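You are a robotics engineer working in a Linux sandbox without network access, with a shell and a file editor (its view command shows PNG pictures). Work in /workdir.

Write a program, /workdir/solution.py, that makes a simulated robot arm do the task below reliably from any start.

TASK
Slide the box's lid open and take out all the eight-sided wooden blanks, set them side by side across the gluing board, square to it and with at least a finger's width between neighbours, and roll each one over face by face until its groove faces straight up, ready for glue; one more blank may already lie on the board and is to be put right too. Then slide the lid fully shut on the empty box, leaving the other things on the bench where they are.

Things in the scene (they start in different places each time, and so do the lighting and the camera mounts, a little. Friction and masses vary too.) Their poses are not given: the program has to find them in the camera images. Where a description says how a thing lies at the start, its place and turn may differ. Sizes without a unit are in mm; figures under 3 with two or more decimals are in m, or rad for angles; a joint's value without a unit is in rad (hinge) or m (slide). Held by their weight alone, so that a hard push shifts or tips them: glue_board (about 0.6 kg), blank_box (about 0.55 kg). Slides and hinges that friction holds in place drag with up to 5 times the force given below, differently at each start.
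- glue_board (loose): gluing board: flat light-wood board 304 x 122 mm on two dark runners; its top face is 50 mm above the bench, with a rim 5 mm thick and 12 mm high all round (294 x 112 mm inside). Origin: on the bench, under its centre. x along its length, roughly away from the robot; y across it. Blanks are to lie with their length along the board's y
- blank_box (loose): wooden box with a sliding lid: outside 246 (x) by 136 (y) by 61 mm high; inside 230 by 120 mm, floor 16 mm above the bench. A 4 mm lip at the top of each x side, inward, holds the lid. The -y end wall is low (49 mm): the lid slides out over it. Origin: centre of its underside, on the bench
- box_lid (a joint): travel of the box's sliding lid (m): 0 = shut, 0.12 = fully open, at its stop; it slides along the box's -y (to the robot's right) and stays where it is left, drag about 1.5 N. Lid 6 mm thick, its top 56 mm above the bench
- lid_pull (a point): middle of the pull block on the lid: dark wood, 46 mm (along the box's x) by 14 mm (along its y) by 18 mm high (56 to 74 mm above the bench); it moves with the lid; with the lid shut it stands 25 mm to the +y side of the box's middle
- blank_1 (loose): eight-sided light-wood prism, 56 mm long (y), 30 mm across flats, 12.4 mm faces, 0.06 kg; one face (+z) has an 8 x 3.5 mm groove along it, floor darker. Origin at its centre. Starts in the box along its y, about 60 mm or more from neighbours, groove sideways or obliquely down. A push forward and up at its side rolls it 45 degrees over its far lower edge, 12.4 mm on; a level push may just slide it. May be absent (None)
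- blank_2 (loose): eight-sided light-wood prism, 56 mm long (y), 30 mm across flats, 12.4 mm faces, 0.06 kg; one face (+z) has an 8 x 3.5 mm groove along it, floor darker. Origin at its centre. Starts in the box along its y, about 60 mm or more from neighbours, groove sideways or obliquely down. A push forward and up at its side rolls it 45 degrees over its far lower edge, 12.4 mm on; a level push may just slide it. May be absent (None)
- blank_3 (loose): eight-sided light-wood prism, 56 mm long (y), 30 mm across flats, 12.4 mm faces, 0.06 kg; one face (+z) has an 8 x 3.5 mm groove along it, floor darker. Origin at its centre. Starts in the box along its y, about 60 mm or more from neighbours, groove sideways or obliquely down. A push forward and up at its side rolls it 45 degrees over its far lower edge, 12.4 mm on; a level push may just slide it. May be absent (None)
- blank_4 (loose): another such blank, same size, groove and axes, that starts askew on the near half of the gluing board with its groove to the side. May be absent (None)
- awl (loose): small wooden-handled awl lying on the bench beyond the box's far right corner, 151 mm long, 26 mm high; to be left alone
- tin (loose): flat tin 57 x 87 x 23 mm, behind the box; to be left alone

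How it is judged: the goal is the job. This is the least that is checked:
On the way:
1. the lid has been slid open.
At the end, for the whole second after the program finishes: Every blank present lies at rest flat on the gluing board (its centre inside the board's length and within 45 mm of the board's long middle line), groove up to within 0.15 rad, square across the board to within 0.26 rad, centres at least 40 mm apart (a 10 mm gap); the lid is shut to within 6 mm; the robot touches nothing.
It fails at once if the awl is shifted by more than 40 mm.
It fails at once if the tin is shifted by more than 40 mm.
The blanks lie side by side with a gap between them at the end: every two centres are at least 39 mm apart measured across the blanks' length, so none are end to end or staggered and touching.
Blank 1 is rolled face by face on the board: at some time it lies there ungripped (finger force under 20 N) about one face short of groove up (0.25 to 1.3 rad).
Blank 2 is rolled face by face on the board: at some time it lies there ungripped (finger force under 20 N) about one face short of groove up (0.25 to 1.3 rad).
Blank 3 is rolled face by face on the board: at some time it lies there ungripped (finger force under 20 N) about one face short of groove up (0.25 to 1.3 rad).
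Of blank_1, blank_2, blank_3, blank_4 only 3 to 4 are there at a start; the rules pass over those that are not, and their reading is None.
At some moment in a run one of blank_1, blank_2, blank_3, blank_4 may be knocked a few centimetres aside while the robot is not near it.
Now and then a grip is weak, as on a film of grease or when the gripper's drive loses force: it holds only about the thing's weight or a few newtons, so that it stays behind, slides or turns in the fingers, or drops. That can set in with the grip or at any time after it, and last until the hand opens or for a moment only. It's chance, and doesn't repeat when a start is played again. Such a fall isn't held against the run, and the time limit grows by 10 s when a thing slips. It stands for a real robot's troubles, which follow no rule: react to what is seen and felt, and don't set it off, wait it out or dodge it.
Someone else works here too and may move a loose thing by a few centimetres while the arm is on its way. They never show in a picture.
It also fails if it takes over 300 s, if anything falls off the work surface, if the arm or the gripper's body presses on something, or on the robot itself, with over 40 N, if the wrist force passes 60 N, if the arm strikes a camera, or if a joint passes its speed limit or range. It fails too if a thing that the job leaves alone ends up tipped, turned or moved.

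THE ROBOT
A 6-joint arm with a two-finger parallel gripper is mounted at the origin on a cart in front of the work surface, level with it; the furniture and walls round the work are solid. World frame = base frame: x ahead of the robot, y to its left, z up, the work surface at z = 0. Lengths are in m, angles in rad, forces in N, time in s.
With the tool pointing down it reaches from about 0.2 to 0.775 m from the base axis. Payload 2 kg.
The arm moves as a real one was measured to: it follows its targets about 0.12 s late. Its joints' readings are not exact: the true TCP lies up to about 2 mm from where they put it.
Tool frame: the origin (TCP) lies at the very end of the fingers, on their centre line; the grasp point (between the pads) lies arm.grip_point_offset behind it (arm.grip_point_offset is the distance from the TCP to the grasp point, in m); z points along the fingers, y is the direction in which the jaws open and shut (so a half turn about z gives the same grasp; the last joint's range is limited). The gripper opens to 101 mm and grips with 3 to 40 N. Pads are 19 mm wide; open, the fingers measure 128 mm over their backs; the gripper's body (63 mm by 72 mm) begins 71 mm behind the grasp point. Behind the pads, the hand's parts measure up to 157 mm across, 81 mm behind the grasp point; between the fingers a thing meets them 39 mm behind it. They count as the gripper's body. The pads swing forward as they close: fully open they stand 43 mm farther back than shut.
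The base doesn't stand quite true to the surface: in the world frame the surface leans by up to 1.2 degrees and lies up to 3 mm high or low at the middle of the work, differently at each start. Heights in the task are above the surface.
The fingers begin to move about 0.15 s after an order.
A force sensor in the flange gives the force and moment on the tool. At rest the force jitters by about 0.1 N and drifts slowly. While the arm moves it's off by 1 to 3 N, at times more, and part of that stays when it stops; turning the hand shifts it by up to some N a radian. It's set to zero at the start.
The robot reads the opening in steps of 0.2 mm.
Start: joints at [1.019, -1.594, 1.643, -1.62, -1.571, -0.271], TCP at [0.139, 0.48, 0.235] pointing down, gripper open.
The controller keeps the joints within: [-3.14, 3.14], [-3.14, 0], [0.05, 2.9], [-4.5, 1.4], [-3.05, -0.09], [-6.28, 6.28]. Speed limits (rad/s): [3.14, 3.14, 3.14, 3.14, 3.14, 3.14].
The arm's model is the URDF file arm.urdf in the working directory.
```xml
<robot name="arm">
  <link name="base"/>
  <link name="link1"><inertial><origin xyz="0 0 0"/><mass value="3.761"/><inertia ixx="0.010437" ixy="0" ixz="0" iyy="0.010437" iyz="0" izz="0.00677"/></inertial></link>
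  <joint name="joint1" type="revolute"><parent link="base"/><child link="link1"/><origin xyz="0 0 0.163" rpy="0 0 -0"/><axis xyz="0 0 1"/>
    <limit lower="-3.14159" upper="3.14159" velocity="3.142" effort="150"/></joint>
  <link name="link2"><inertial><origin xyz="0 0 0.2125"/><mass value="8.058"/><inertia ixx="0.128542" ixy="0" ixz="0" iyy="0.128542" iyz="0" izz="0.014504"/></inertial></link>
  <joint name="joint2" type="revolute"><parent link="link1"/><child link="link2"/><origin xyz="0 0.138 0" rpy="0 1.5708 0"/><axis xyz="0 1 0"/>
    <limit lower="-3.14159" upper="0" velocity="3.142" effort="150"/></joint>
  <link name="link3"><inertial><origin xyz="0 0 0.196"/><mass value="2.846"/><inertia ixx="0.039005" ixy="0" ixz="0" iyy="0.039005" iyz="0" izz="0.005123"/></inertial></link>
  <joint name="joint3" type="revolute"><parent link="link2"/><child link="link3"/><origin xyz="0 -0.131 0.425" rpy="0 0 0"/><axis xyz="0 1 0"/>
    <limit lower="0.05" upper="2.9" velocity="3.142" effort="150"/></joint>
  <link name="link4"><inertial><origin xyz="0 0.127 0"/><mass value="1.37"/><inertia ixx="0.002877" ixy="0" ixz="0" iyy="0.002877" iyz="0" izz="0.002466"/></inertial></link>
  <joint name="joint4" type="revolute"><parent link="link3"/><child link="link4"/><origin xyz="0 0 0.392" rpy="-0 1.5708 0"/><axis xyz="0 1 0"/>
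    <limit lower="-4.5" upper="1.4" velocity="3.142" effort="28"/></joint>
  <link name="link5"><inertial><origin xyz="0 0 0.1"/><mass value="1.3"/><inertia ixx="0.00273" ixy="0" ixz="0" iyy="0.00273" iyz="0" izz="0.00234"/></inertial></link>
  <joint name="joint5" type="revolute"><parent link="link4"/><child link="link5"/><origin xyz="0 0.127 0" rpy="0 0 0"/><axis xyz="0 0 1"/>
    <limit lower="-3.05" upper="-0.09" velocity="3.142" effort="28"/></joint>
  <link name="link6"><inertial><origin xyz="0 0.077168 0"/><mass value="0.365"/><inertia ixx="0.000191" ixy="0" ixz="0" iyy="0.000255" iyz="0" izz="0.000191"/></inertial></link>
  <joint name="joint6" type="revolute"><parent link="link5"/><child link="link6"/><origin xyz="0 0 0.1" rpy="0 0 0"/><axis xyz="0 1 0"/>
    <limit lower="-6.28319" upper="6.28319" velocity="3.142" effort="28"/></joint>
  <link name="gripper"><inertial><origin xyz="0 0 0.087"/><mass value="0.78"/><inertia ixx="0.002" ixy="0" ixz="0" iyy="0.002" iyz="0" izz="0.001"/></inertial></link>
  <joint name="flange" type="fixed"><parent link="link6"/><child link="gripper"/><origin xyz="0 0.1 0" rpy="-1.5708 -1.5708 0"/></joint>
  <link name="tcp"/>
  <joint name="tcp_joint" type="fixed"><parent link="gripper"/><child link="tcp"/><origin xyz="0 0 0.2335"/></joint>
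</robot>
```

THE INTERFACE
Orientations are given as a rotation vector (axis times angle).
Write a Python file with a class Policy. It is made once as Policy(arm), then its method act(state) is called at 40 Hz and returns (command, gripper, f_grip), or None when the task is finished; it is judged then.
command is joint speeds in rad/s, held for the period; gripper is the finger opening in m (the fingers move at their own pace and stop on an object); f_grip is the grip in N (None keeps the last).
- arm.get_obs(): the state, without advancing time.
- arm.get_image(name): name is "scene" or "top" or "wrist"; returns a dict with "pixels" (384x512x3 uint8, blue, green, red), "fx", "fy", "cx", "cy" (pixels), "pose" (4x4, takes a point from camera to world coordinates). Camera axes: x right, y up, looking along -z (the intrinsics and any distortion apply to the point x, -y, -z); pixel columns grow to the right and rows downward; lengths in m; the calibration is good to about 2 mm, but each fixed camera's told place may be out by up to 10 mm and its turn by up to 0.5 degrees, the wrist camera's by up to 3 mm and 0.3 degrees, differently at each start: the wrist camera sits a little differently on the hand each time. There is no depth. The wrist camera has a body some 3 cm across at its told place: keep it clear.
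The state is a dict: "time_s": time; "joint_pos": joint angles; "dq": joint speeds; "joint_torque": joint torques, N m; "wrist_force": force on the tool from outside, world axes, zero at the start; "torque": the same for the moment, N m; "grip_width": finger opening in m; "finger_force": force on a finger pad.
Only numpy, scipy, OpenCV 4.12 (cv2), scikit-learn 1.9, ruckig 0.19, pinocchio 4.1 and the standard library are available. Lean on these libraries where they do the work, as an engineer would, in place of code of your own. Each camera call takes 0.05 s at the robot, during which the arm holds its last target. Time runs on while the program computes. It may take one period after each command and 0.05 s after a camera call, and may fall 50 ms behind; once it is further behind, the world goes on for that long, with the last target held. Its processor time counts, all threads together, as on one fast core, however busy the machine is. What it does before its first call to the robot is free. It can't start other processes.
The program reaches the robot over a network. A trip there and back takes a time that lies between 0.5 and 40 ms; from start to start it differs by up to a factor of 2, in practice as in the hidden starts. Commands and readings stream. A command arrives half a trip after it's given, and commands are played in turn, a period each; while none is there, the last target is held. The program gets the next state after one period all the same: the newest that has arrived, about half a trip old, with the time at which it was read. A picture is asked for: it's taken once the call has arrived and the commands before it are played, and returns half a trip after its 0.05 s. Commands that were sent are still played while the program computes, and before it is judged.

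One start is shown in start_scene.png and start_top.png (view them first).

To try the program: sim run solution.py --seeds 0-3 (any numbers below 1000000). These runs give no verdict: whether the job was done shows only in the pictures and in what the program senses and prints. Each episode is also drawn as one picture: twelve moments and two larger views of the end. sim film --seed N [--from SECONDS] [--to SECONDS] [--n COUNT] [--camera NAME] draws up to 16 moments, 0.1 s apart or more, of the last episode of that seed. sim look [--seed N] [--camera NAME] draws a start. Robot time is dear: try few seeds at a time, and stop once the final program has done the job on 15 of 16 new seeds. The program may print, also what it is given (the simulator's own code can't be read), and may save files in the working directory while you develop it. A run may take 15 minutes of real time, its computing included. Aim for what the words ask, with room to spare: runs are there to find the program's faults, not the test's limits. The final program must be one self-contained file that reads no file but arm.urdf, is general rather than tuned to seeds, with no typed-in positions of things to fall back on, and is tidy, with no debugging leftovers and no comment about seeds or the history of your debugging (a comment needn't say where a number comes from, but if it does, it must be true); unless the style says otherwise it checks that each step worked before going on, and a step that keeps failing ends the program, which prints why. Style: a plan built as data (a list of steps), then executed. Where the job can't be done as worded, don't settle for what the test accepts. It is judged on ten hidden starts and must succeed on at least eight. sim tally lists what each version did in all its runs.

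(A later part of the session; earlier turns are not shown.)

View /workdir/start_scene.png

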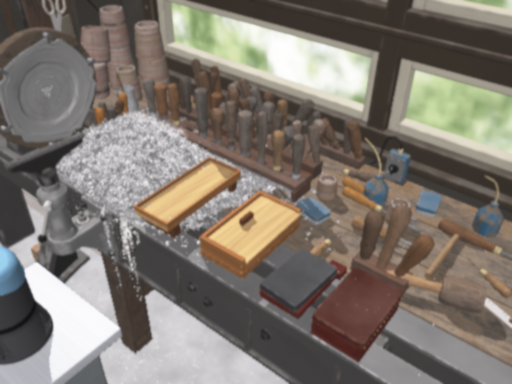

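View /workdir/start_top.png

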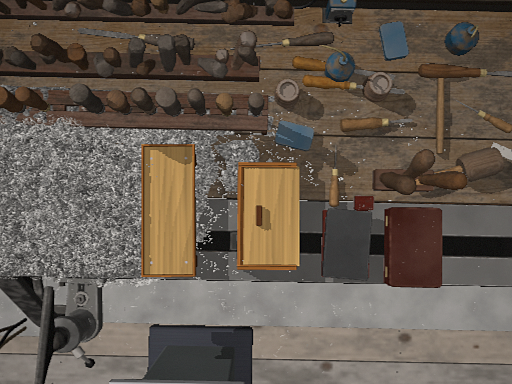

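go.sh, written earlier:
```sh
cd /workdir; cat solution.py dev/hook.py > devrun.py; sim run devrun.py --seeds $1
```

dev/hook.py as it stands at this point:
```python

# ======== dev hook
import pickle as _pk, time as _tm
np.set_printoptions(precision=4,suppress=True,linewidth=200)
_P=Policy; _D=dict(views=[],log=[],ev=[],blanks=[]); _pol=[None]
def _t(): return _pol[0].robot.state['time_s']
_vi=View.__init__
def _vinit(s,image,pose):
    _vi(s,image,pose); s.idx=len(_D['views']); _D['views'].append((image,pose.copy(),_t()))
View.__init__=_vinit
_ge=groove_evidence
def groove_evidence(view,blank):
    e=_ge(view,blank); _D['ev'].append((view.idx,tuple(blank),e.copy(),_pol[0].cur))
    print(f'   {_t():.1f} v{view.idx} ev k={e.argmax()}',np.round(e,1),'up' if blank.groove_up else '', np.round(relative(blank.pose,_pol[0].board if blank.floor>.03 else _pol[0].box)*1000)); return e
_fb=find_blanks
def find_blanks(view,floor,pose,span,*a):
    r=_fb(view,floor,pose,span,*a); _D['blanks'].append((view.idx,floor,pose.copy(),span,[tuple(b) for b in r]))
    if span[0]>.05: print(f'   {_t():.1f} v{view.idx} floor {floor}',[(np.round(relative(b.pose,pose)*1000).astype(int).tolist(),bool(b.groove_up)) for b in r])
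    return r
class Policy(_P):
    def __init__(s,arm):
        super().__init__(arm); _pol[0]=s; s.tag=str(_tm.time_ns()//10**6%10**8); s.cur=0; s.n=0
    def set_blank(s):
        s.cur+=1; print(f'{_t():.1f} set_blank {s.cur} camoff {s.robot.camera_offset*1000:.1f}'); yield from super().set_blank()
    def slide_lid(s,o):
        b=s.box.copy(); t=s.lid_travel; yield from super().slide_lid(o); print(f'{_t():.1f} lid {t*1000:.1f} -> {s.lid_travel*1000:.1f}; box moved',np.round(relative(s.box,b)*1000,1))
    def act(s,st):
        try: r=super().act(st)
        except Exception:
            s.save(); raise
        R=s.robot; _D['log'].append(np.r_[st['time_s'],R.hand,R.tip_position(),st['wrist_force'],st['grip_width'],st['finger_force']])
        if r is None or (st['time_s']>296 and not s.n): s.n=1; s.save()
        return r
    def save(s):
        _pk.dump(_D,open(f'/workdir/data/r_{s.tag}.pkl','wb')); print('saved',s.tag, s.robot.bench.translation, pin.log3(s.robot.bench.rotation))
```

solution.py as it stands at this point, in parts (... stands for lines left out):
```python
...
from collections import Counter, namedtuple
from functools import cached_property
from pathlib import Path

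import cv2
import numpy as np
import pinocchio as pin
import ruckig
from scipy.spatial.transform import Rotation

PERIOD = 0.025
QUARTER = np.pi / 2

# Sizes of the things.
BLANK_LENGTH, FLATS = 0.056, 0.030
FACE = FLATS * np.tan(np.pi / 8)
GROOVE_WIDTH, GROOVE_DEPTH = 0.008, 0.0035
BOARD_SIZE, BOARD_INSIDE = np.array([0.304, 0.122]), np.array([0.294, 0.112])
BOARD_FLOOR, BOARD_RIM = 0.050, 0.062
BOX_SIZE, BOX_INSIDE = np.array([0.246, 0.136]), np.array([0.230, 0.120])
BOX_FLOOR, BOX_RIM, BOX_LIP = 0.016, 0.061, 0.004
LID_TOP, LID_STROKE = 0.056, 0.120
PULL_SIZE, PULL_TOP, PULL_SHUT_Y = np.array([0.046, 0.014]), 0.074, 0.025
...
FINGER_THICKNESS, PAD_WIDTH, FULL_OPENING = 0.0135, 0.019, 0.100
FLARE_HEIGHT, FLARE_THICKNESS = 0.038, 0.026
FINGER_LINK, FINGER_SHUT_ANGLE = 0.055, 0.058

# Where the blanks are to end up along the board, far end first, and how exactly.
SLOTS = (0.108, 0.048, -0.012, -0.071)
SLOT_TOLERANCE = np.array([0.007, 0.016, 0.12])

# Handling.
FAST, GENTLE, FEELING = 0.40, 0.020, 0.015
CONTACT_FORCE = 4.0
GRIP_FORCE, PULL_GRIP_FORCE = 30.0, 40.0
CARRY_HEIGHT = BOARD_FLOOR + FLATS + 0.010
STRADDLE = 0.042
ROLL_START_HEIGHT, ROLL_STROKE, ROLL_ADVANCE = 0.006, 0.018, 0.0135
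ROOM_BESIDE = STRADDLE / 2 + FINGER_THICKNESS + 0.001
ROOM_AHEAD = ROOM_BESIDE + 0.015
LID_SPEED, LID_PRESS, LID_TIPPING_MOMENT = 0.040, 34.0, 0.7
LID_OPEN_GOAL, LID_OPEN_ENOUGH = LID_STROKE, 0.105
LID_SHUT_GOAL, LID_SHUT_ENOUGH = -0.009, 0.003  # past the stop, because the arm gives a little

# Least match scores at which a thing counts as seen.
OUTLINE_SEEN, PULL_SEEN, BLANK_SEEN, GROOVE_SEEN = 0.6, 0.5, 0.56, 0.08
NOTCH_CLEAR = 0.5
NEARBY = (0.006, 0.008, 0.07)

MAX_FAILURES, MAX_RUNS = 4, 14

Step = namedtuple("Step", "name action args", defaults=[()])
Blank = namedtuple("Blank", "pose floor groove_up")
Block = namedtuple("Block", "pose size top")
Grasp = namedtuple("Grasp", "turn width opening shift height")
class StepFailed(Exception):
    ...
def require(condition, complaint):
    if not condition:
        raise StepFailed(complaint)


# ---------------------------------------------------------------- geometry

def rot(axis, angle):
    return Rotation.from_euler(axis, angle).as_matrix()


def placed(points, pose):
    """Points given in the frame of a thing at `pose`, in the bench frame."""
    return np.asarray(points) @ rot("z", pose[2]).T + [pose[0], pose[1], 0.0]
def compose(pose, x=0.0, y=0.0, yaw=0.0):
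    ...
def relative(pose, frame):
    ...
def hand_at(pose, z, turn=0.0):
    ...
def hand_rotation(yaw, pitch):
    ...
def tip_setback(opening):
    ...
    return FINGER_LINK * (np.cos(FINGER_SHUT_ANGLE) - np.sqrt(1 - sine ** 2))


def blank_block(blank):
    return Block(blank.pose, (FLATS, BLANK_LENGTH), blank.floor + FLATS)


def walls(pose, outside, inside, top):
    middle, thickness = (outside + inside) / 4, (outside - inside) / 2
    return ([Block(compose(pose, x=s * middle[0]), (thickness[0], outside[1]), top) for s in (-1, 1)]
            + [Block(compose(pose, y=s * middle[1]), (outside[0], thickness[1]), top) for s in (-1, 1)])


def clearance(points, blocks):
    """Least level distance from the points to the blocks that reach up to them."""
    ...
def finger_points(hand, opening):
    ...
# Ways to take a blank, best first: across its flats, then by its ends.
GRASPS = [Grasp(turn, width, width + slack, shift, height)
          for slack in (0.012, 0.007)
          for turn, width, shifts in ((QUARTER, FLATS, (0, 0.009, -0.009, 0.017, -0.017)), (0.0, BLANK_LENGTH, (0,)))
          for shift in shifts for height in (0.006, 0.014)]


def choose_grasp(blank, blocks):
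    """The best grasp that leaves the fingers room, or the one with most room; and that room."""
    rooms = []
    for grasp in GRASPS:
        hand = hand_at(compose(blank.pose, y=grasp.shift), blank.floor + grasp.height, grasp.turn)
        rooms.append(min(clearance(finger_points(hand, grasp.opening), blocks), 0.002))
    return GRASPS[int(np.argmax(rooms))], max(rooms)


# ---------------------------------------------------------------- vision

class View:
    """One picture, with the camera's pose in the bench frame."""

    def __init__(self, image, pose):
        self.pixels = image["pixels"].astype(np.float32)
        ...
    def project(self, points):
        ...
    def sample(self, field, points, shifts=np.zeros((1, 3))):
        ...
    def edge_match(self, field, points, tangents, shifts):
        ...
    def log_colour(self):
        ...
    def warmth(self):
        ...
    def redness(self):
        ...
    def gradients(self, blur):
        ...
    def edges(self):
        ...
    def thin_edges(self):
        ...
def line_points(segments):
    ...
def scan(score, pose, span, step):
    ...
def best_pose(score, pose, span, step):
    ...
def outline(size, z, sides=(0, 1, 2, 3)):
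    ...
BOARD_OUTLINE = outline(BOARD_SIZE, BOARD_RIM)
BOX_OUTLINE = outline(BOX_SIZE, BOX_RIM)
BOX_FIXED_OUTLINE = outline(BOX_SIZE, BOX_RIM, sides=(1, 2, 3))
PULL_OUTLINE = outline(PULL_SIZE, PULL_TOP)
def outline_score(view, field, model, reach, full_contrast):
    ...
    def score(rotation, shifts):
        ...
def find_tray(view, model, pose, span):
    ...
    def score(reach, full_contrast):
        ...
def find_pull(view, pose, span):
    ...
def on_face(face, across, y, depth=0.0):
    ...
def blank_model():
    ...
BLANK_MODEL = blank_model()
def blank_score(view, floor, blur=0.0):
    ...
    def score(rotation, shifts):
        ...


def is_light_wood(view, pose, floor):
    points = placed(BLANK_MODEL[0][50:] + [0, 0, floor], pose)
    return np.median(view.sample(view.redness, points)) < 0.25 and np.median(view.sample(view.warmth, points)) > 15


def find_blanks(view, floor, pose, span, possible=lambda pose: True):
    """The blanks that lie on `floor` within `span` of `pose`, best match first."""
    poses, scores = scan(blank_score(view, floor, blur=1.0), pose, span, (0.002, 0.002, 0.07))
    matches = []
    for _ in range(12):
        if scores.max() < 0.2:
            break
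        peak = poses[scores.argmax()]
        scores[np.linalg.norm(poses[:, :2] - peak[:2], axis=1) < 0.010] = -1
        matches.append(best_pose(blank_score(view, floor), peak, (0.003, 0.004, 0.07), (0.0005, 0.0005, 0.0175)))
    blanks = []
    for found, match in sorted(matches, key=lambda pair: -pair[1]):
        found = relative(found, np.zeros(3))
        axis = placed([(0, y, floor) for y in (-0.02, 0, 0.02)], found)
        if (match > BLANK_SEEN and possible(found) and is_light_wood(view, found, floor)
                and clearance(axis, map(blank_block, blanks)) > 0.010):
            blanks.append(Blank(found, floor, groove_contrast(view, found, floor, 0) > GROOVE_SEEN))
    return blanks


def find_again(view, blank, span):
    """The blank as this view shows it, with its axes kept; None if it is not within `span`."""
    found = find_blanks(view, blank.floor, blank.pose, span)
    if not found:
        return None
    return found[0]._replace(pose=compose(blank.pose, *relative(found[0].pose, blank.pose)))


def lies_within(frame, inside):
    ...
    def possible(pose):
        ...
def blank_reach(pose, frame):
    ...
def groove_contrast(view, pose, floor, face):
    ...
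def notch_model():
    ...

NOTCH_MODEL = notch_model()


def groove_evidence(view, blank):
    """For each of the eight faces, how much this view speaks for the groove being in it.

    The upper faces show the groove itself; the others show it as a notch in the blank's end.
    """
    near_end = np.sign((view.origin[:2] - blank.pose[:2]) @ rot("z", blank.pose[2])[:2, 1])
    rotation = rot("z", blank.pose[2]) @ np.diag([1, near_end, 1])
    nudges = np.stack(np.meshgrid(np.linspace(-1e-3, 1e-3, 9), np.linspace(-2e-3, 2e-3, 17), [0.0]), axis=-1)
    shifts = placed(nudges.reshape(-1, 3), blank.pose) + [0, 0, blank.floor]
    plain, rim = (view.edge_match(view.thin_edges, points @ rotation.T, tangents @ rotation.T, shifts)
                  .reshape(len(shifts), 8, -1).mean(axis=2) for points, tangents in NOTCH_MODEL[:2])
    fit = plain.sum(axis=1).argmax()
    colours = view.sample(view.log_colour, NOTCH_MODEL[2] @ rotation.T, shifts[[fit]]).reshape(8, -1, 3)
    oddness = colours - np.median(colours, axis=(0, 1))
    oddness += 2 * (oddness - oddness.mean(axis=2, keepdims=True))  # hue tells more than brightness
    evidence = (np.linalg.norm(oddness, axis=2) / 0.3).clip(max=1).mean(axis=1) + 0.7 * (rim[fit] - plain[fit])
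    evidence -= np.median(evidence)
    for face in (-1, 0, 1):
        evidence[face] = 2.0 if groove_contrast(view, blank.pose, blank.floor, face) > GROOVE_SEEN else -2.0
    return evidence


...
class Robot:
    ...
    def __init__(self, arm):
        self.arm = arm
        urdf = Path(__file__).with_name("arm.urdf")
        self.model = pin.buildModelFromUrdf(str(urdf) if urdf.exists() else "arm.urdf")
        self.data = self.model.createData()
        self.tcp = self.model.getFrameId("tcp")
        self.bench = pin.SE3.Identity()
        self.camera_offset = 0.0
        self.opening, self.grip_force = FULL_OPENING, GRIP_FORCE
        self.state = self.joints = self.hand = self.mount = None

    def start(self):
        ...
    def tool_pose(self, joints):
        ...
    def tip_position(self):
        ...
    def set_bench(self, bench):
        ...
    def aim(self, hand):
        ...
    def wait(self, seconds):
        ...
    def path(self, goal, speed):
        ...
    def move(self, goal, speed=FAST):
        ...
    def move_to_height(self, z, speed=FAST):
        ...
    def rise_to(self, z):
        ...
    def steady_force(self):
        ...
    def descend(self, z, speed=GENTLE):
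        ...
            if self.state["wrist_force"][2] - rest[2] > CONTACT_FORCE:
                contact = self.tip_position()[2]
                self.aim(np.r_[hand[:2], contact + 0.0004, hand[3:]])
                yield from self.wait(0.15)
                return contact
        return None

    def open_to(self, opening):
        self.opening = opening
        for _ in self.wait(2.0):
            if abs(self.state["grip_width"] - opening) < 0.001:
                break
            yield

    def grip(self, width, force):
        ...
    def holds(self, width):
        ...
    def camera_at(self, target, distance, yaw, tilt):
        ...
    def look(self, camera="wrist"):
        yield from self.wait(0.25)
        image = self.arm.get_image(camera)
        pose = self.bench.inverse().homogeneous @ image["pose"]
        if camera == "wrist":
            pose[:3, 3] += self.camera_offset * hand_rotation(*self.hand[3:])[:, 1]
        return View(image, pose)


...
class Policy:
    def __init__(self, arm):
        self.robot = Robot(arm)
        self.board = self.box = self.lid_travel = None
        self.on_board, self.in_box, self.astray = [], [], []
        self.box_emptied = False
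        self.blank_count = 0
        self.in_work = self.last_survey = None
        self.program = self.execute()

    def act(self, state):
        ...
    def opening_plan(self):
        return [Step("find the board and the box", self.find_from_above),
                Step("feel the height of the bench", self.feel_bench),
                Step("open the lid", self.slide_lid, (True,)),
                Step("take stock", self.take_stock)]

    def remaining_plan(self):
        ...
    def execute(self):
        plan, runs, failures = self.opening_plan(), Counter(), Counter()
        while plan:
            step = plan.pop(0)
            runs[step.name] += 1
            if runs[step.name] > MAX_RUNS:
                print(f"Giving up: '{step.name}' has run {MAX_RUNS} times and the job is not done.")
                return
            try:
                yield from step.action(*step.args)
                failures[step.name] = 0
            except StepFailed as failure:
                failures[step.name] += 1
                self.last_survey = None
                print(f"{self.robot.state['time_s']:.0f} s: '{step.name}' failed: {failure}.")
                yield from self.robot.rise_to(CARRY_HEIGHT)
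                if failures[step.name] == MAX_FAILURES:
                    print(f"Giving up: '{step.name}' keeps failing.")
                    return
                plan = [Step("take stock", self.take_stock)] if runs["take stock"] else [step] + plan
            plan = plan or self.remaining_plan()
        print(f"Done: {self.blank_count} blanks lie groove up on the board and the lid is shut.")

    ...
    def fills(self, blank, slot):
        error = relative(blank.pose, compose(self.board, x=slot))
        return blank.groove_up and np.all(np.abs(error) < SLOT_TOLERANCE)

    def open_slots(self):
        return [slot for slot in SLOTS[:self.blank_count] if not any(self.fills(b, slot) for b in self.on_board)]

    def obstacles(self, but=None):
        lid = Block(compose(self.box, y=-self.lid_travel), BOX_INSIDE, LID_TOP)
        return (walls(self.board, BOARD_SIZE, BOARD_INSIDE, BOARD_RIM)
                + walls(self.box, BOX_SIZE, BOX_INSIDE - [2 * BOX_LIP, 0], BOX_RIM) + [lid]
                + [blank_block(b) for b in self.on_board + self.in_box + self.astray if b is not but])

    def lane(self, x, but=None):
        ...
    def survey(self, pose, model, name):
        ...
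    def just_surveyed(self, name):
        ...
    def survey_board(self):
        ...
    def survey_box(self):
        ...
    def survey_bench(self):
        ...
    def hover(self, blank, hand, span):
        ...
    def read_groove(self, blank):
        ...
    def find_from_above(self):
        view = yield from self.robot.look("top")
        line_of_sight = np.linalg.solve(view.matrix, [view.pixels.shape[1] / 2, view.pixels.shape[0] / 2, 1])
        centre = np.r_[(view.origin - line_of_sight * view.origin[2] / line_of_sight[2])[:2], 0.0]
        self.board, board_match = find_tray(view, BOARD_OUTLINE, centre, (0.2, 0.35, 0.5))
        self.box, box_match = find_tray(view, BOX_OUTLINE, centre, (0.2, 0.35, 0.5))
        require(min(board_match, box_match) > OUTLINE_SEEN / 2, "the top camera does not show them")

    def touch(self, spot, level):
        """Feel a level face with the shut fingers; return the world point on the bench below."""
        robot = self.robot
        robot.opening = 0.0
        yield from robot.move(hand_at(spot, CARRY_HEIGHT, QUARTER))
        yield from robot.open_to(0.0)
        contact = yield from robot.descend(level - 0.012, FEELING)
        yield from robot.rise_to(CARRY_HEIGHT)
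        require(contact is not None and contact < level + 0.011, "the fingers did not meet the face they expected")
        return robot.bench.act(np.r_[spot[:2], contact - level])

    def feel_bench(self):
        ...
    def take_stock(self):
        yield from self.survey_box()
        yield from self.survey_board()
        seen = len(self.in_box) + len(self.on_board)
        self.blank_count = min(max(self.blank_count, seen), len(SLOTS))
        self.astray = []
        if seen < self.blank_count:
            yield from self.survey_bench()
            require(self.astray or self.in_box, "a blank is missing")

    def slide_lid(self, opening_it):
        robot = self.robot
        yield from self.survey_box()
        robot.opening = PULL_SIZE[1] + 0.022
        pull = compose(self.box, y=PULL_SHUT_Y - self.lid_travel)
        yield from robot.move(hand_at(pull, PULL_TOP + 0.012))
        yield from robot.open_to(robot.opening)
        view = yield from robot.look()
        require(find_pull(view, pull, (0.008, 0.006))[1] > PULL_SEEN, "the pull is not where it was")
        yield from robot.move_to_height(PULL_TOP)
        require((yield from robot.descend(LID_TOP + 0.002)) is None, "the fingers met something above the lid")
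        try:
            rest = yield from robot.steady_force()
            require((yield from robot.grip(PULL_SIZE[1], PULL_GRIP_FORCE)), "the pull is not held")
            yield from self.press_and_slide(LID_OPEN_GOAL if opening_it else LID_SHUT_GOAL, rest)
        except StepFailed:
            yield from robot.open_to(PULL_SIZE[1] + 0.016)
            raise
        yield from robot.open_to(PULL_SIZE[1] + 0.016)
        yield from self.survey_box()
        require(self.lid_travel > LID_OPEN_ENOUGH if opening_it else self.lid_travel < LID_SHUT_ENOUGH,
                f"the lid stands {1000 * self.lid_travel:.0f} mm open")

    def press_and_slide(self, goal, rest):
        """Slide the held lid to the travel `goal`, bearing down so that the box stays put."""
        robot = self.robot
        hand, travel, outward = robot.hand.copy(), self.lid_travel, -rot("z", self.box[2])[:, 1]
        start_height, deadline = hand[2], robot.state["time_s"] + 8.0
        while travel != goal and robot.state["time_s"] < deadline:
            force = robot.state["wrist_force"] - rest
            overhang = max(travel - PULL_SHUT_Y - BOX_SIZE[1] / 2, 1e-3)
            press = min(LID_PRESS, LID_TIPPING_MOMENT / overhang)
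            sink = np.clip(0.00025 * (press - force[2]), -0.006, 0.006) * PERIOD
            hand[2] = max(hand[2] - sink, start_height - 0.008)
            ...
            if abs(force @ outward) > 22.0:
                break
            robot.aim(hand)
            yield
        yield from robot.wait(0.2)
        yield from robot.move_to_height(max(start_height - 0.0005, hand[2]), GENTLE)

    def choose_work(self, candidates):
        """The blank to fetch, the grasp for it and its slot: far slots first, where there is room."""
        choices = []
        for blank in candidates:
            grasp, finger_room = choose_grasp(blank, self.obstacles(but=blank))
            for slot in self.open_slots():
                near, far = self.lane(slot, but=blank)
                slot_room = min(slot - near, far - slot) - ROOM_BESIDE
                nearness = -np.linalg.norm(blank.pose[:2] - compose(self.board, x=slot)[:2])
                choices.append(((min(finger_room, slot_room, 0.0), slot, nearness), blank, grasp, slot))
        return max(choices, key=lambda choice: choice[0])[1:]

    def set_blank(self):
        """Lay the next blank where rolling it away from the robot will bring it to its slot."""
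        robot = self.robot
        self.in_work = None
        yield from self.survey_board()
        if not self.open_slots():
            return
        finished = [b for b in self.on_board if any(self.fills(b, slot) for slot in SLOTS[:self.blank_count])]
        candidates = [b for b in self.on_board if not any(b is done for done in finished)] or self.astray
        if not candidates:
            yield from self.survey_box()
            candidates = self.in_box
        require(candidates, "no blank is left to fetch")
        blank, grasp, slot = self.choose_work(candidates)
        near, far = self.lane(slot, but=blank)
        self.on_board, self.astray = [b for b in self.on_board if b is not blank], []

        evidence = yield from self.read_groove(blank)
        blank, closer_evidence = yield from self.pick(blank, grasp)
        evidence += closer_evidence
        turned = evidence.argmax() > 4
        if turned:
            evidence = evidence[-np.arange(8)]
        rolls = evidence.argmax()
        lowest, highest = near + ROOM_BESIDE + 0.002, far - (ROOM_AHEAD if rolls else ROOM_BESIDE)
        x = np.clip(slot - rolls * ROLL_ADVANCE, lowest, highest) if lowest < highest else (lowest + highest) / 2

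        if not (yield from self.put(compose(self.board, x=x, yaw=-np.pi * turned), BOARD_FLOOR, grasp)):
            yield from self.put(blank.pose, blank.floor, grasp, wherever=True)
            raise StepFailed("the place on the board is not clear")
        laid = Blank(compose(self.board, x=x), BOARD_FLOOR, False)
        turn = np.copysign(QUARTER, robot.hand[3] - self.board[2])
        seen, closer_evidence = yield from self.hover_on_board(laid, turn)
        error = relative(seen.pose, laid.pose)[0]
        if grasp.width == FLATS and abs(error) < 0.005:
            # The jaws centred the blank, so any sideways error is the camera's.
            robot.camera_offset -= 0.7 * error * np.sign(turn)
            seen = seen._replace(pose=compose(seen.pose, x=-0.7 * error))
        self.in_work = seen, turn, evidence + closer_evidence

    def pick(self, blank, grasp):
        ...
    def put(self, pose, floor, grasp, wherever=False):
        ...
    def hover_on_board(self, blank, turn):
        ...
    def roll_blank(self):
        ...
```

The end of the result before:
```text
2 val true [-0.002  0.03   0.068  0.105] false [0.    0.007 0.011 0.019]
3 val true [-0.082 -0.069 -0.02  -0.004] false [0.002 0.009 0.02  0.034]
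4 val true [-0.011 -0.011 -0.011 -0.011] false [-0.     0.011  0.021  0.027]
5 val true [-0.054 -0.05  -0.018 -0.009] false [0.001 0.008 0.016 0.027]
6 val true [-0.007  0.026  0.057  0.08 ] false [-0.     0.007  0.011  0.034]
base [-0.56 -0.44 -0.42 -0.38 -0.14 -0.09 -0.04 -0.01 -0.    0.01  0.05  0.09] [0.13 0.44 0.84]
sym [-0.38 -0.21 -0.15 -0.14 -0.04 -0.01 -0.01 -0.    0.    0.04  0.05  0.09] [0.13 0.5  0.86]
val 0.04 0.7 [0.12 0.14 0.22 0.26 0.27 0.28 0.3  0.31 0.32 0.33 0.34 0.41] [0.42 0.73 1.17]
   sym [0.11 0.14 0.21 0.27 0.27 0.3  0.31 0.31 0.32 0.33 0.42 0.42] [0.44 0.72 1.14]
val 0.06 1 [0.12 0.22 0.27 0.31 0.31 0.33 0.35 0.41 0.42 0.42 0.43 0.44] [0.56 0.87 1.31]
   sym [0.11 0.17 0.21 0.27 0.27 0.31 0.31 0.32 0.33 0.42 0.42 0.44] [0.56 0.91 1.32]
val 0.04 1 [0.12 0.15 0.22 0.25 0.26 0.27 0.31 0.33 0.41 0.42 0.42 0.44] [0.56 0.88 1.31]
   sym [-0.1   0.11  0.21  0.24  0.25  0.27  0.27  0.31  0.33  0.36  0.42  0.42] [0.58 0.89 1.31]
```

```bash
cd /workdir; python3 - <<'E'
s=open('solution.py').read()
def rep(a,b):
    global s
    assert s.count(a)==1,(a,s.count(a)); s=s.replace(a,b)
def between(a,b,new):
    global s
    i=s.index(a); j=s.index(b,i); s=s[:i]+new+s[j:]

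rep("LID_SPEED, LID_PRESS, LID_TIPPING_MOMENT = 0.040, 34.0, 0.7\n","GRASP_ROOM = 0.002\nDRAG_PRESS = 3.0\nLID_SPEED, LID_PRESS, LID_PRESS_PER_DRAG, LID_TIPPING_MOMENT = 0.040, (34.0, 45.0), 7.0, 0.9\n")
rep("OUTLINE_SEEN, PULL_SEEN, BLANK_SEEN, GROOVE_SEEN = 0.6, 0.5, 0.56, 0.08\n","OUTLINE_SEEN, PULL_SEEN, GROOVE_SEEN = 0.6, 0.5, 0.08\nBLANK_SEEN, BLANK_SEEN_AGAIN = 0.56, 0.45\n")
rep('''def rot(axis, angle):
    return Rotation.from_euler(axis, angle).as_matrix()''','''def rot(axis, angle):
    return pin.utils.rotate(axis, float(angle))''')
rep("from scipy.spatial.transform import Rotation\n","")

between("def choose_grasp(","# ---------------------------------------------------------------- vision",'''def choose_grasp(blank, blocks, overhangs):
    """The best grasp that leaves the fingers room and the way up free; None if there is none."""
    if clearance(blank_rim(blank), overhangs) < 0.001:
        return None
    for grasp in GRASPS:
        hand = hand_at(compose(blank.pose, y=grasp.shift), blank.floor + grasp.height, grasp.turn)
        if clearance(finger_points(hand, grasp.opening), blocks) > GRASP_ROOM:
            return grasp
    return None


def choose_drag(blank, blocks, overhangs):
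    """The shortest free drag after which the blank can be grasped, as (direction, distance)."""
    def dragged(direction, distance):
        return blank._replace(pose=blank.pose + distance * direction)

    present = min(clearance(blank_rim(blank), blocks), 0.0)
    directions = [rot("z", blank.pose[2] + angle)[:, 0] for angle in np.arange(16) * np.pi / 8]
    for distance in np.arange(0.008, 0.05, 0.006):
        directions = [direction for direction in directions
                      if clearance(blank_rim(dragged(direction, distance + 0.005)), blocks) > present - 0.001]
        for direction in directions:
            if all(choose_grasp(dragged(direction, distance + extra), blocks, overhangs) for extra in (0.0, 0.005)):
                return direction, distance + 0.004
    return None


''')
rep('''def walls(pose''','''def blank_rim(blank):
    """Points round a blank, just above the floor it lies on."""
    points = [(x, y, blank.floor + 0.001) for x in (-FLATS / 2, 0, FLATS / 2)
              for y in np.linspace(-BLANK_LENGTH / 2, BLANK_LENGTH / 2, 5)]
    return placed(points, blank.pose)


def walls(pose''')
rep('''def walls(pose, outside, inside, top):
''','''def walls(pose, outside, inside, top):
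    """The four walls of the board or the box, those at its -x and +x ends first."""
''')

rep("def find_blanks(view, floor, pose, span, possible=lambda pose: True):","def find_blanks(view, floor, pose, span, possible=lambda pose: True, least_match=BLANK_SEEN):")
rep("if (match > BLANK_SEEN and","if (match > least_match and")
rep("found = find_blanks(view, blank.floor, blank.pose, span)","found = find_blanks(view, blank.floor, blank.pose, span, least_match=BLANK_SEEN_AGAIN)")

rep("np.linspace(-2e-3, 2e-3, 17)","np.linspace(-3e-3, 3e-3, 21)")
rep('''    evidence -= np.median(evidence)
''','''    for face in (2, 6):
        points = [on_face(face, across, BLANK_LENGTH / 2, depth)
                  for depth in np.linspace(0.001, 0.0055, 19) for across in np.linspace(-0.002, 0.002, 5)]
        profile = view.sample(view.log_colour, points @ rotation.T, shifts[[fit]]).reshape(19, -1).mean(axis=1)
        dark_line = np.max(np.minimum(profile[:-8], profile[8:]) - profile[4:-4])
        evidence[face] += np.clip(dark_line / 0.06, 0, 1)
    evidence -= np.median(evidence)
''')
rep("The upper faces show the groove itself; the others show it as a notch in the blank's end.","The upper faces show the groove itself. The others show it as a notch in the blank's end,\n    and in a side face the groove's floor also shows there as a thin dark line.")

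rep("self.camera_offset = 0.0","self.camera_offset = np.zeros(3)")
rep("pose[:3, 3] += self.camera_offset * hand_rotation(*self.hand[3:])[:, 1]","pose[:3, 3] += rot(\"z\", self.hand[3]) @ self.camera_offset")
rep("robot.camera_offset -= 0.7 * error * np.sign(turn)","robot.camera_offset[1] += 0.5 * error * np.sign(turn)")
rep("x=-0.7 * error","x=-0.5 * error")
rep("self.in_work = seen, turn, evidence + closer_evidence","self.in_work = seen, turn, 0.5 * evidence + closer_evidence")
rep('''                Step("feel the height''','''                Step("calibrate the wrist camera", self.calibrate_camera),
                Step("feel the height''')
rep('''    def touch(self''','''    def calibrate_camera(self):
        """See the board with the hand turned both ways: the camera's error turns with the hand."""
        _, turned = yield from self.survey(compose(self.board, yaw=-np.pi), BOARD_OUTLINE, "turned board")
        _, self.board = yield from self.survey(compose(turned, yaw=np.pi), BOARD_OUTLINE, "board")
        self.last_survey = None
        error = np.r_[self.board[:2] - turned[:2], 0.0] / 2
        require(np.linalg.norm(error) < 0.008, "the board moved between the two looks")
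        self.robot.camera_offset -= error @ rot("z", self.robot.hand[3])

    def touch(self''')

# pressing slide, shared by the lid and the drag
rep('''    def open_to(self''','''    def press_and_slide(self, direction, distance, speed, rest, press_for, most_sink):
        """Move level by `distance` while bearing down with the force press_for(moved, drag).

        `rest` is the force felt out of contact. Stops early against a hard stop.
        """
        hand, lowest, moved, drag = self.hand.copy(), self.hand[2] - most_sink, 0.0, 0.0
        for _ in range(round((distance / speed + 4.0) / PERIOD)):
            force = self.state["wrist_force"] - rest
            drag += 0.2 * (abs(force @ direction) - drag)
            press = press_for(moved, drag)
            hand[2] = max(hand[2] - np.clip(0.00025 * (press - force[2]), -0.006, 0.006) * PERIOD, lowest)
            if force[2] > 0.85 * press - 1.0 or hand[2] == lowest:
                moved += speed * PERIOD
                hand[:3] += speed * PERIOD * direction
            self.aim(hand)
            yield
            if moved >= distance or drag > 20.0:
                break
        yield from self.wait(0.2)

    def open_to(self''')
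between("        try:\n            rest = yield from robot.steady_force()","    def choose_work",'''        rest = yield from robot.steady_force()
        if (yield from robot.grip(PULL_SIZE[1], PULL_GRIP_FORCE)):
            yield from self.move_held_lid(LID_OPEN_GOAL if opening_it else LID_SHUT_GOAL, rest)
        yield from robot.open_to(PULL_SIZE[1] + 0.016)
        yield from self.survey_box()
        require(self.lid_travel > LID_OPEN_ENOUGH if opening_it else self.lid_travel < LID_SHUT_ENOUGH,
                f"the lid stands {1000 * self.lid_travel:.0f} mm open")

    def move_held_lid(self, goal, rest):
        """Slide the lid to the travel `goal`, bearing down so that the box does not come along."""
        robot = self.robot
        sense, height = np.sign(goal - self.lid_travel), robot.hand[2]

        def press_for(moved, drag):
            overhang = self.lid_travel + sense * moved - PULL_SHUT_Y - BOX_SIZE[1] / 2
            return min(np.clip(LID_PRESS_PER_DRAG * drag, *LID_PRESS), LID_TIPPING_MOMENT / max(overhang, 1e-3))

        yield from robot.press_and_slide(-sense * rot("z", self.box[2])[:, 1], abs(goal - self.lid_travel),
                                         LID_SPEED, rest, press_for, most_sink=0.008)
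        yield from robot.move_to_height(height - 0.0005, GENTLE)

''')
between("    def choose_work","    def set_blank",'''    def choose_work(self, candidates):
        """The blank to fetch, the grasp for it and its slot: far slots first, where there is room."""
        choices = []
        for blank in candidates:
            grasp = choose_grasp(blank, self.obstacles(but=blank), self.overhangs(blank))
            for slot in self.open_slots():
                near, far = self.lane(slot, but=blank)
                room = min(slot - near - ROOM_BESIDE, far - slot - ROOM_BESIDE, 0.0)
                ease = -GRASPS.index(grasp) if grasp else -len(GRASPS)
                nearness = -np.linalg.norm(blank.pose[:2] - compose(self.board, x=slot)[:2])
                choices.append(((grasp is not None, room, slot, ease, nearness), blank, grasp, slot))
        return max(choices, key=lambda choice: choice[0])[1:]

    def work_loose(self, blank):
        """Drag a hemmed-in blank into the open with the shut fingertips on its top."""
        robot = self.robot
        drag = choose_drag(blank, self.obstacles(but=blank), self.overhangs(blank))
        require(drag, "a blank is wedged where it can be neither grasped nor dragged free")
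        direction, distance = drag
        top = blank.floor + FLATS
        spots = [compose(blank.pose, x=x) for x in (0.0, 0.003, -0.003, 0.006, -0.006, 0.009, -0.009)]
        spot = max(spots, key=lambda pose: min(
            clearance(finger_points(hand_at(pose, top + 0.002, QUARTER), 0.0), self.obstacles(but=blank)), 0.003))
        robot.opening = 0.0
        yield from robot.move(hand_at(spot, CARRY_HEIGHT + 0.01, QUARTER))
        yield from robot.open_to(0.0)
        yield from robot.move_to_height(max(top + 0.008, PULL_TOP + 0.002))
        rest = yield from robot.steady_force()
        contact = yield from robot.descend(top - 0.005, FEELING)
        require(contact is not None and abs(contact - top) < 0.005, "the fingertips did not meet the blank's top")
        yield from robot.press_and_slide(direction, distance, GENTLE, rest, lambda *_: DRAG_PRESS, most_sink=0.002)
        yield from robot.rise_to(CARRY_HEIGHT)

''')
rep('''        near, far = self.lane(slot, but=blank)
        self.on_board,''','''        if grasp is None:
            yield from self.work_loose(blank)
            self.astray = []
            return
        near, far = self.lane(slot, but=blank)
        self.on_board,''')
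rep('''        blank, closer_evidence = yield from self.pick(blank, grasp)
        evidence += closer_evidence
''','''        if grasp.width != FLATS and relative(blank.pose, self.box)[0] > 0:
            grasp = grasp._replace(turn=np.pi)  # keeps the box's end wall out of the camera's way
        blank, closer_evidence = yield from self.pick(blank, grasp)
        if grasp.width == FLATS:
            evidence += closer_evidence
''')
between("    def obstacles(self","    def lane(",'''    def box_parts(self):
        """The lid, the two walls with a lip, and the other two walls."""
        lid = Block(compose(self.box, y=-self.lid_travel), BOX_INSIDE, LID_TOP)
        return [lid] + walls(self.box, BOX_SIZE, BOX_INSIDE - [2 * BOX_LIP, 0], BOX_RIM)

    def overhangs(self, blank):
        return self.box_parts()[:3] if blank.floor < BOARD_FLOOR else []

    def obstacles(self, but):
        others = [blank_block(b) for b in self.on_board + self.in_box + self.astray if b is not but]
        return walls(self.board, BOARD_SIZE, BOARD_INSIDE, BOARD_RIM) + self.box_parts() + others

''')
open('solution.py','w').write(s)
h=open('dev/hook.py').read()
h=h.replace("{s.robot.camera_offset*1000:.1f}","{np.round(s.robot.camera_offset*1000,1)}").replace("span,*a):","span,*a,**k):").replace("span,*a);","span,*a,**k);")
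h=h.replace("    def act(s","    def work_loose(s,b):\n        print(f'{_t():.1f} work_loose',np.round(relative(b.pose,s.box)*1000),choose_drag(b,s.obstacles(but=b),s.overhangs(b)),s.box); yield from super().work_loose(b)\n    def survey_box(s):\n        b=s.box.copy(); yield from super().survey_box()\n        if np.linalg.norm(b[:2]-s.box[:2])>.002: print(f'{_t():.1f} box shift',np.round(relative(s.box,b)*1000,1))\n    def act(s")
open('dev/hook.py','w').write(h)
E
cat > dev/t.py <<'E'
import sys; sys.path.insert(0,'.')
from solution import *; import time
P=Policy(None); P.board=np.array([.55,.03,0]); P.box=np.array([.55,-.2,.1]); P.lid_travel=.114
for x,y,a,o in [(-100,-13,0,[]),(99,20,0,[]),(99,31,0,[(0,0)]),(100,0,0,[(60,0)]),(100,-32,0,[(62,0),(0,0)]),(0,-31,0,[(60,0),(-60,0)]),(30,25,0,[(60,0),(0,0)]),(85,20,.4,[]),(90,20,0,[(60,20)])]:
    b=Blank(compose(P.box,x/1e3,y/1e3,a),BOX_FLOOR,False); P.in_box=[b]+[Blank(compose(P.box,u/1e3,v/1e3),BOX_FLOOR,False) for u,v in o]
    t=time.time(); g=choose_grasp(b,P.obstacles(b),P.overhangs(b)); d=None if g else choose_drag(b,P.obstacles(b),P.overhangs(b))
    print(x,y,g,d and np.round(d[0]@rot('z',.1)*d[1]*1000),round(time.time()-t,2))
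E
python3 dev/t.py
```

```text
-100 -13 None [13. 13.  0.] 0.3
99 20 None [-13. -13.   0.] 0.27
99 31 None [-8.  8.  0.] 0.04
100 0 None [-8.  8.  0.] 0.04
100 -32 None [-14.  33.   0.] 0.24
0 -31 None [ 5. 11.  0.] 0.02
30 25 Grasp(turn=1.5707963267948966, width=0.03, opening=0.041999999999999996, shift=0.017, height=0.006) None 0.01
85 20 None [-9.  8.  0.] 0.07
90 20 None [ -0. -12.   0.] 0.13
```

```bash
cd /workdir; python3 - <<'E'
s=open('solution.py').read()
i=s.index("    present = min("); j=s.index("# ---------------------------------------------------------------- vision")
s=s[:i]+'''    def room(direction, distance):
        return clearance(blank_rim(dragged(direction, distance)), blocks)

    directions = [rot("z", blank.pose[2] + angle)[:, 0] for angle in np.arange(16) * np.pi / 8]
    tightest = min(clearance(blank_rim(blank), blocks), 0.0) - 0.001
    for distance in np.arange(0.010, 0.05, 0.006):
        directions = [d for d in directions if all(room(d, distance - back) > tightest for back in (0.006, 0.003, 0))]
        freeing = [d for d in directions
                   if all(choose_grasp(dragged(d, distance - back), blocks, overhangs) for back in (0.005, 0))]
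        if freeing:
            return max(freeing, key=lambda d: room(d, distance)), distance
    return None


'''+s[j:]
open('solution.py','w').write(s)
E
python3 dev/t.py;  bash dev/go.sh 7,11,10 > out.txt; grep -v "   .* v[0-9]" out.txt
```

```text
-100 -13 None [11. 11.  0.] 0.21
99 20 None [-11. -11.   0.] 0.31
99 31 None [-11.  11.   0.] 0.34
100 0 None [-11.  11.   0.] 0.25
100 -32 None [-13.  31.   0.] 0.25
0 -31 None [-0. 16.  0.] 0.09
30 25 Grasp(turn=1.5707963267948966, width=0.03, opening=0.041999999999999996, shift=0.017, height=0.006) None 0.01
85 20 None [-9. -4.  0.] 0.2
90 20 None [ -0. -16.   0.] 0.27
seed 7: ran (166.6 s, 7.22 s of it while the program computed)
  peaks (forces smoothed over 0.04 s; joint_speed as a share of its limit): {'wrist_N': 48.28, 'joint_speed': 0.72}; upsets: ['blank_2 knocked at 33.3 s']
  printed:
    32.2 box shift [ 0.5 -6.5  1. ]
    32.2 lid 15.5 -> 112.0; box moved [ 0.5 -6.  -3. ]
    33.8 set_blank 1 camoff [ 2.5 -1.5  0. ]
    51.8 set_blank 2 camoff [ 2.5 -1.5  0. ]
    75.8 set_blank 3 camoff [ 2.5 -1.5  0. ]
    105.2 set_blank 4 camoff [ 2.5 -1.5  0. ]
    109.4 work_loose [-100.  -14.  -18.] (array([0.5286, 0.8489, 0.    ]), np.float64(0.022)) [ 0.5418 -0.1634  0.246 ]
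    119.5 set_blank 5 camoff [ 2.5 -1.5  0. ]
    163.6 box shift [-0.  9.  3.]
    163.6 lid 112.0 -> -0.0; box moved [-0.  9.  4.]
    Done: 4 blanks lie groove up on the board and the lid is shut.
    saved 22014730 [ 0.      0.     -0.0016] [ 0.0163 -0.011   0.    ]
seed 11: ran (168.16 s, 7.26 s of it while the program computed)
  peaks (forces smoothed over 0.04 s; joint_speed as a share of its limit): {'wrist_N': 47.98, 'joint_speed': 0.74}; upsets: ['blank_3 knocked at 34.5 s']
  printed:
    17.6 box shift [15. -1. -3.]
    33.3 box shift [ 0.5 -3.  -3. ]
    33.3 lid 17.0 -> 116.5; box moved [ 0. -3.  0.]
    34.9 set_blank 1 camoff [2.7 1.3 0. ]
    52.7 set_blank 2 camoff [2.7 0.8 0. ]
    76.8 set_blank 3 camoff [2.7 0.5 0. ]
    103.9 set_blank 4 camoff [2.7 0.5 0. ]
    106.8 work_loose [98. 20.  0.] (array([-0.7321, -0.6812,  0.    ]), np.float64(0.016)) [ 0.5588 -0.2025 -0.036 ]
    116.6 set_blank 5 camoff [2.7 0.5 0. ]
    165.2 box shift [0.5 8.  0. ]
    165.2 lid 112.5 -> -0.0; box moved [0.5 8.  0. ]
    Done: 4 blanks lie groove up on the board and the lid is shut.
    saved 22014730 [ 0.      0.     -0.0085] [-0.0064 -0.0095  0.    ]
seed 10: ran (123.8 s, 5.53 s of it while the program computed)
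  peaks (forces smoothed over 0.04 s; joint_speed as a share of its limit): {'wrist_N': 47.24, 'joint_speed': 0.77}; upsets: ['blank_2 knocked at 33.6 s']
  printed:
    16.9 box shift [ 1. -4.  1.]
    32.4 box shift [ 0.5 -2.  -3. ]
    32.4 lid 8.5 -> 115.5; box moved [ 2. -2.  0.]
    34.2 set_blank 1 camoff [ 3.5 -3.5  0. ]
    52.0 set_blank 2 camoff [ 3.5 -3.3  0. ]
    79.6 set_blank 3 camoff [ 3.5 -3.3  0. ]
    120.6 box shift [0.5 9.  3. ]
    120.6 lid 115.5 -> -0.5; box moved [0.5 9.  3. ]
    Done: 3 blanks lie groove up on the board and the lid is shut.
    saved 22015078 [0.     0.     0.0108] [ 0.0072  0.0116 -0.    ]
seed 7 drawn, picture: /workdir/pics/film_21_7.png
seed 10 drawn, picture: /workdir/pics/film_21_10.png
seed 11 drawn, picture: /workdir/pics/film_21_11.png
3 run
```

```bash
cd /workdir; python3 - <<'E'
s=open('solution.py').read()
def rep(a,b):
    global s
    assert s.count(a)==1,(a,s.count(a)); s=s.replace(a,b)
i=s.index("    def room(direction"); j=s.index("# ---------------------------------------------------------------- vision")
s=s[:i]+'''    def rooms(direction, distance):
        rim = blank_rim(dragged(direction, distance))
        return np.array([clearance(rim, [block]) for block in blocks])

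    directions = [rot("z", blank.pose[2] + angle)[:, 0] for angle in np.arange(16) * np.pi / 8]
    tightest = rooms(directions[0], 0.0).clip(max=0) - 0.001
    for distance in np.arange(0.010, 0.05, 0.006):
        directions = [d for d in directions if all(np.all(rooms(d, distance - back) > tightest) for back in (0.005, 0))]
        freeing = [d for d in directions
                   if all(choose_grasp(dragged(d, distance - back), blocks, overhangs) for back in (0.005, 0))]
        if freeing:
            return max(freeing, key=lambda d: rooms(d, distance).min()), distance
    return None


'''+s[j:]
rep("if moved >= distance or drag > 20.0:","if moved >= distance or abs(force @ direction) > HARD_STOP_FORCE:")
rep("CONTACT_FORCE = 4.0","CONTACT_FORCE, HARD_STOP_FORCE = 4.0, 16.0")
rep("= 0.040, (34.0, 45.0), 7.0, 0.9","= 0.035, (34.0, 44.0), 7.0, 0.9")
rep("= -0.009, 0.003","= -0.008, 0.003")
rep('''        self.blank_count = min(max(self.blank_count, seen), len(SLOTS))
        self.astray = []
        if seen < self.blank_count:
            yield from self.survey_bench()
            require(self.astray or self.in_box, "a blank is missing")
''','''        self.most_blanks_seen = max(self.most_blanks_seen, seen)
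        self.astray = []
        if seen < self.most_blanks_seen:
            yield from self.survey_bench()
        self.slots = SLOTS[:min(seen + len(self.astray), self.most_blanks_seen)]
''')
rep("self.blank_count = 0","self.most_blanks_seen, self.slots = 0, ()")
s=s.replace("SLOTS[:self.blank_count]","self.slots")
rep('''        print(f"Done: {self.blank_count} blanks lie groove up on the board and the lid is shut.")
''','''        lost = self.most_blanks_seen - len(self.slots)
        verdict = f"Not done, {lost} blank(s) seen earlier could not be found again" if lost else "Done"
        print(f"{verdict}: {len(self.slots)} blanks lie groove up on the board and the lid is shut.")
''')
open('solution.py','w').write(s)
h=open('dev/hook.py').read()
h=h.replace("str(_tm.time_ns()//10**6%10**8)","str(_tm.time_ns()//10**9%10**5)+str(_tm.time_ns()//10**3%1000).zfill(3)")
open('dev/hook.py','w').write(h)
E
python3 dev/t.py
cat > dev/drop.py <<'E'
_Q=Policy
class Policy(_Q):
    drops={2:.075,4:.05}; 
    def act(s,st):
        r=super().act(st); R=s.robot
        if r is None: return r
        if s.cur in s.drops and st['finger_force']>10 and R.hand[2]>.085 and relative(np.r_[R.hand[:2],0],s.box)[1]>(s.drops[s.cur]-.055): s.until=st['time_s']+.3; s.drops={k:v for k,v in s.drops.items() if k!=s.cur}; print('DROP',st['time_s'])
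        if st['time_s']<getattr(s,'until',0): return r[0],.04,r[2]
        return r
E
cat solution.py dev/hook.py dev/drop.py > devdrop.py; sim run devdrop.py --seeds 8,4 > out.txt; cut -c1-170 out.txt | grep -v " ev "
```

```text
-100 -13 None [11. 11.  0.] 0.13
99 20 None [-11. -11.   0.] 0.18
99 31 None [-11. -26.   0.] 0.27
100 0 None None 0.13
100 -32 None None 0.07
0 -31 None [-0. 16.  0.] 0.12
30 25 Grasp(turn=1.5707963267948966, width=0.03, opening=0.041999999999999996, shift=0.017, height=0.006) None 0.01
85 20 None [-9. -4.  0.] 0.18
90 20 None [ -0. -16.   0.] 0.15
seed 8: ran (144.84 s, 5.68 s of it while the program computed)
  peaks (forces smoothed over 0.04 s; joint_speed as a share of its limit): {'wrist_N': 39.29, 'joint_speed': 0.75}; upsets: ['blank_4 knocked at 17.2 s']
  printed:
       6.0 v3 floor 0.05 [([-91, -4, -473], False)]
    16.7 box shift [1.5 3.5 0. ]
       32.7 v7 floor 0.016 [([-2, 8, -52], False), ([-60, -6, -35], False)]
    32.7 lid 2.0 -> 118.5; box moved [ 0.5 -0.5 -3. ]
       34.3 v8 floor 0.05 [([-85, 20, -420], False)]
    34.3 set_blank 1 camoff [ 2.2 -1.3  0. ]
    52.0 set_blank 2 camoff [ 2.2 -1.5  0. ]
       53.2 v14 floor 0.05 [([110, 0, 0], True)]
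       54.8 v15 floor 0.016 [([-2, 8, -52], False), ([-61, -6, -52], False)]
    DROP 61.35
    62 s: 'set a blank on the board' failed: the blank was dropped on the way.
       63.4 v18 floor 0.016 [([4, -2, 105], False), ([-61, -6, -52], False)]
       64.9 v19 floor 0.05 [([109, 0, 17], True)]
    64.9 set_blank 3 camoff [ 2.2 -1.5  0. ]
       66.5 v20 floor 0.016 [([4, -3, 105], False), ([-60, -6, -35], False)]
    81.3 set_blank 4 camoff [ 2.2 -1.5  0. ]
       82.5 v25 floor 0.05 [([49, 1, 0], True), ([110, 0, 0], True)]
       84.1 v26 floor 0.016 [([-60, -6, -35], False)]
    DROP 90.5667
    93 s: 'set a blank on the board' failed: the blank was dropped on the way.
       95.7 v29 floor 0.016 [([-33, 11, -35], False)]
       97.2 v30 floor 0.05 [([50, 1, -18], True), ([110, 0, 17], True)]
    97.2 set_blank 5 camoff [ 2.2 -1.5  0. ]
       98.8 v31 floor 0.016 [([-33, 11, -18], False)]
       127.1 v39 floor 0.016 []
       128.6 v40 floor 0.05 [([50, 1, -35], True), ([-11, 1, 0], True), ([109, 0, 17], True)]
       130.2 v41 floor 0.016 []
    141.8 box shift [0.5 8.  0. ]
    141.8 lid 118.5 -> -0.5; box moved [0.5 8.  0. ]
       143.1 v44 floor 0.05 [([50, 1, -35], True), ([-10, 1, -18], True), ([109, -1, 17], True)]
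    Done: 3 blanks lie groove up on the board and the lid is shut.
    saved 22730588 [0.     0.     0.0034] [-0.0012  0.0048  0.    ]
seed 4: ran (173.52 s, 5.92 s of it while the program computed)
  peaks (forces smoothed over 0.04 s; joint_speed as a share of its limit): {'wrist_N': 38.97, 'joint_speed': 0.75}
  printed:
       6.0 v3 floor 0.05 [([-52, 5, -18], False)]
    16.4 box shift [ 8.5 12.   9. ]
       31.9 v7 floor 0.016 [([0, 12, 35], False), ([-60, 10, -18], False), ([60, -7, 70], False)]
    31.9 lid 17.0 -> 117.0; box moved [ 2. -1.  0.]
       33.3 v8 floor 0.05 [([-55, 5, -18], False)]
    33.3 set_blank 1 camoff [ 1. -1.  0.]
    50.9 set_blank 2 camoff [ 1. -1.  0.]
       52.2 v14 floor 0.05 [([109, 0, 18], True)]
       53.6 v15 floor 0.016 [([0, 12, 53], False), ([-61, 10, -35], False), ([60, -7, 70], False)]
    DROP 60.175
    63 s: 'set a blank on the board' failed: the blank was dropped on the way.
       65.3 v18 floor 0.016 [([-61, 11, 0], False), ([60, -7, 70], False), ([3, 0, -87], False)]
       66.7 v19 floor 0.05 [([108, -1, 18], True)]
    66.7 set_blank 3 camoff [ 1. -1.  0.]
       68.2 v20 floor 0.016 [([-61, 10, -35], False), ([60, -7, 70], False), ([3, 0, -87], False)]
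    91.0 set_blank 4 camoff [ 1.  -1.2  0. ]
       92.2 v27 floor 0.05 [([108, -1, 18], True), ([50, 1, 18], True)]
       93.7 v28 floor 0.016 [([-57, 10, -18], False), ([6, 0, -87], False)]
    93.7 box shift [-3.  0.  3.]
    DROP 99.8833
    103 s: 'set a blank on the board' failed: the blank was dropped on the way.
       105.3 v31 floor 0.016 [([-61, 10, -35], False), ([16, -12, -70], False)]
    105.3 box shift [ 3.5 -0.5  0. ]
       106.8 v32 floor 0.05 [([109, 0, 18], True), ([50, 0, 0], True)]
    106.8 set_blank 5 camoff [ 1.  -1.2  0. ]
       108.2 v33 floor 0.016 [([-57, 10, -18], False), ([19, -12, -70], False)]
    108.2 box shift [-3.5  0.5  0. ]
    129.0 set_blank 6 camoff [ 1.  -1.2  0. ]
       131.7 v39 floor 0.05 [([109, 0, 18], True), ([-10, 3, 0], True), ([50, 0, 18], True)]
       133.2 v40 floor 0.016 [([16, -12, -70], False)]
    133.2 box shift [3.5 0.  0. ]
       156.8 v46 floor 0.016 []
       158.2 v47 floor 0.05 [([-68, 2, 0], True), ([109, 0, 18], True), ([-10, 3, 0], True), ([50, 0, 18], True)]
       159.6 v48 floor 0.016 []
    170.6 box shift [0.5 7.  4. ]
    170.6 lid 116.5 -> -0.5; box moved [0.5 7.5 4. ]
       171.8 v51 floor 0.05 [([-68, 2, 0], True), ([109, 0, 18], True), ([-10, 3, 0], True), ([50, 0, 18], True)]
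    Done: 4 blanks lie groove up on the board and the lid is shut.
    saved 22730808 [0.     0.     0.0096] [-0.0033  0.0103  0.    ]
seed 4 drawn, picture: /workdir/pics/film_23_4.png
seed 8 drawn, picture: /workdir/pics/film_23_8.png
2 run
```

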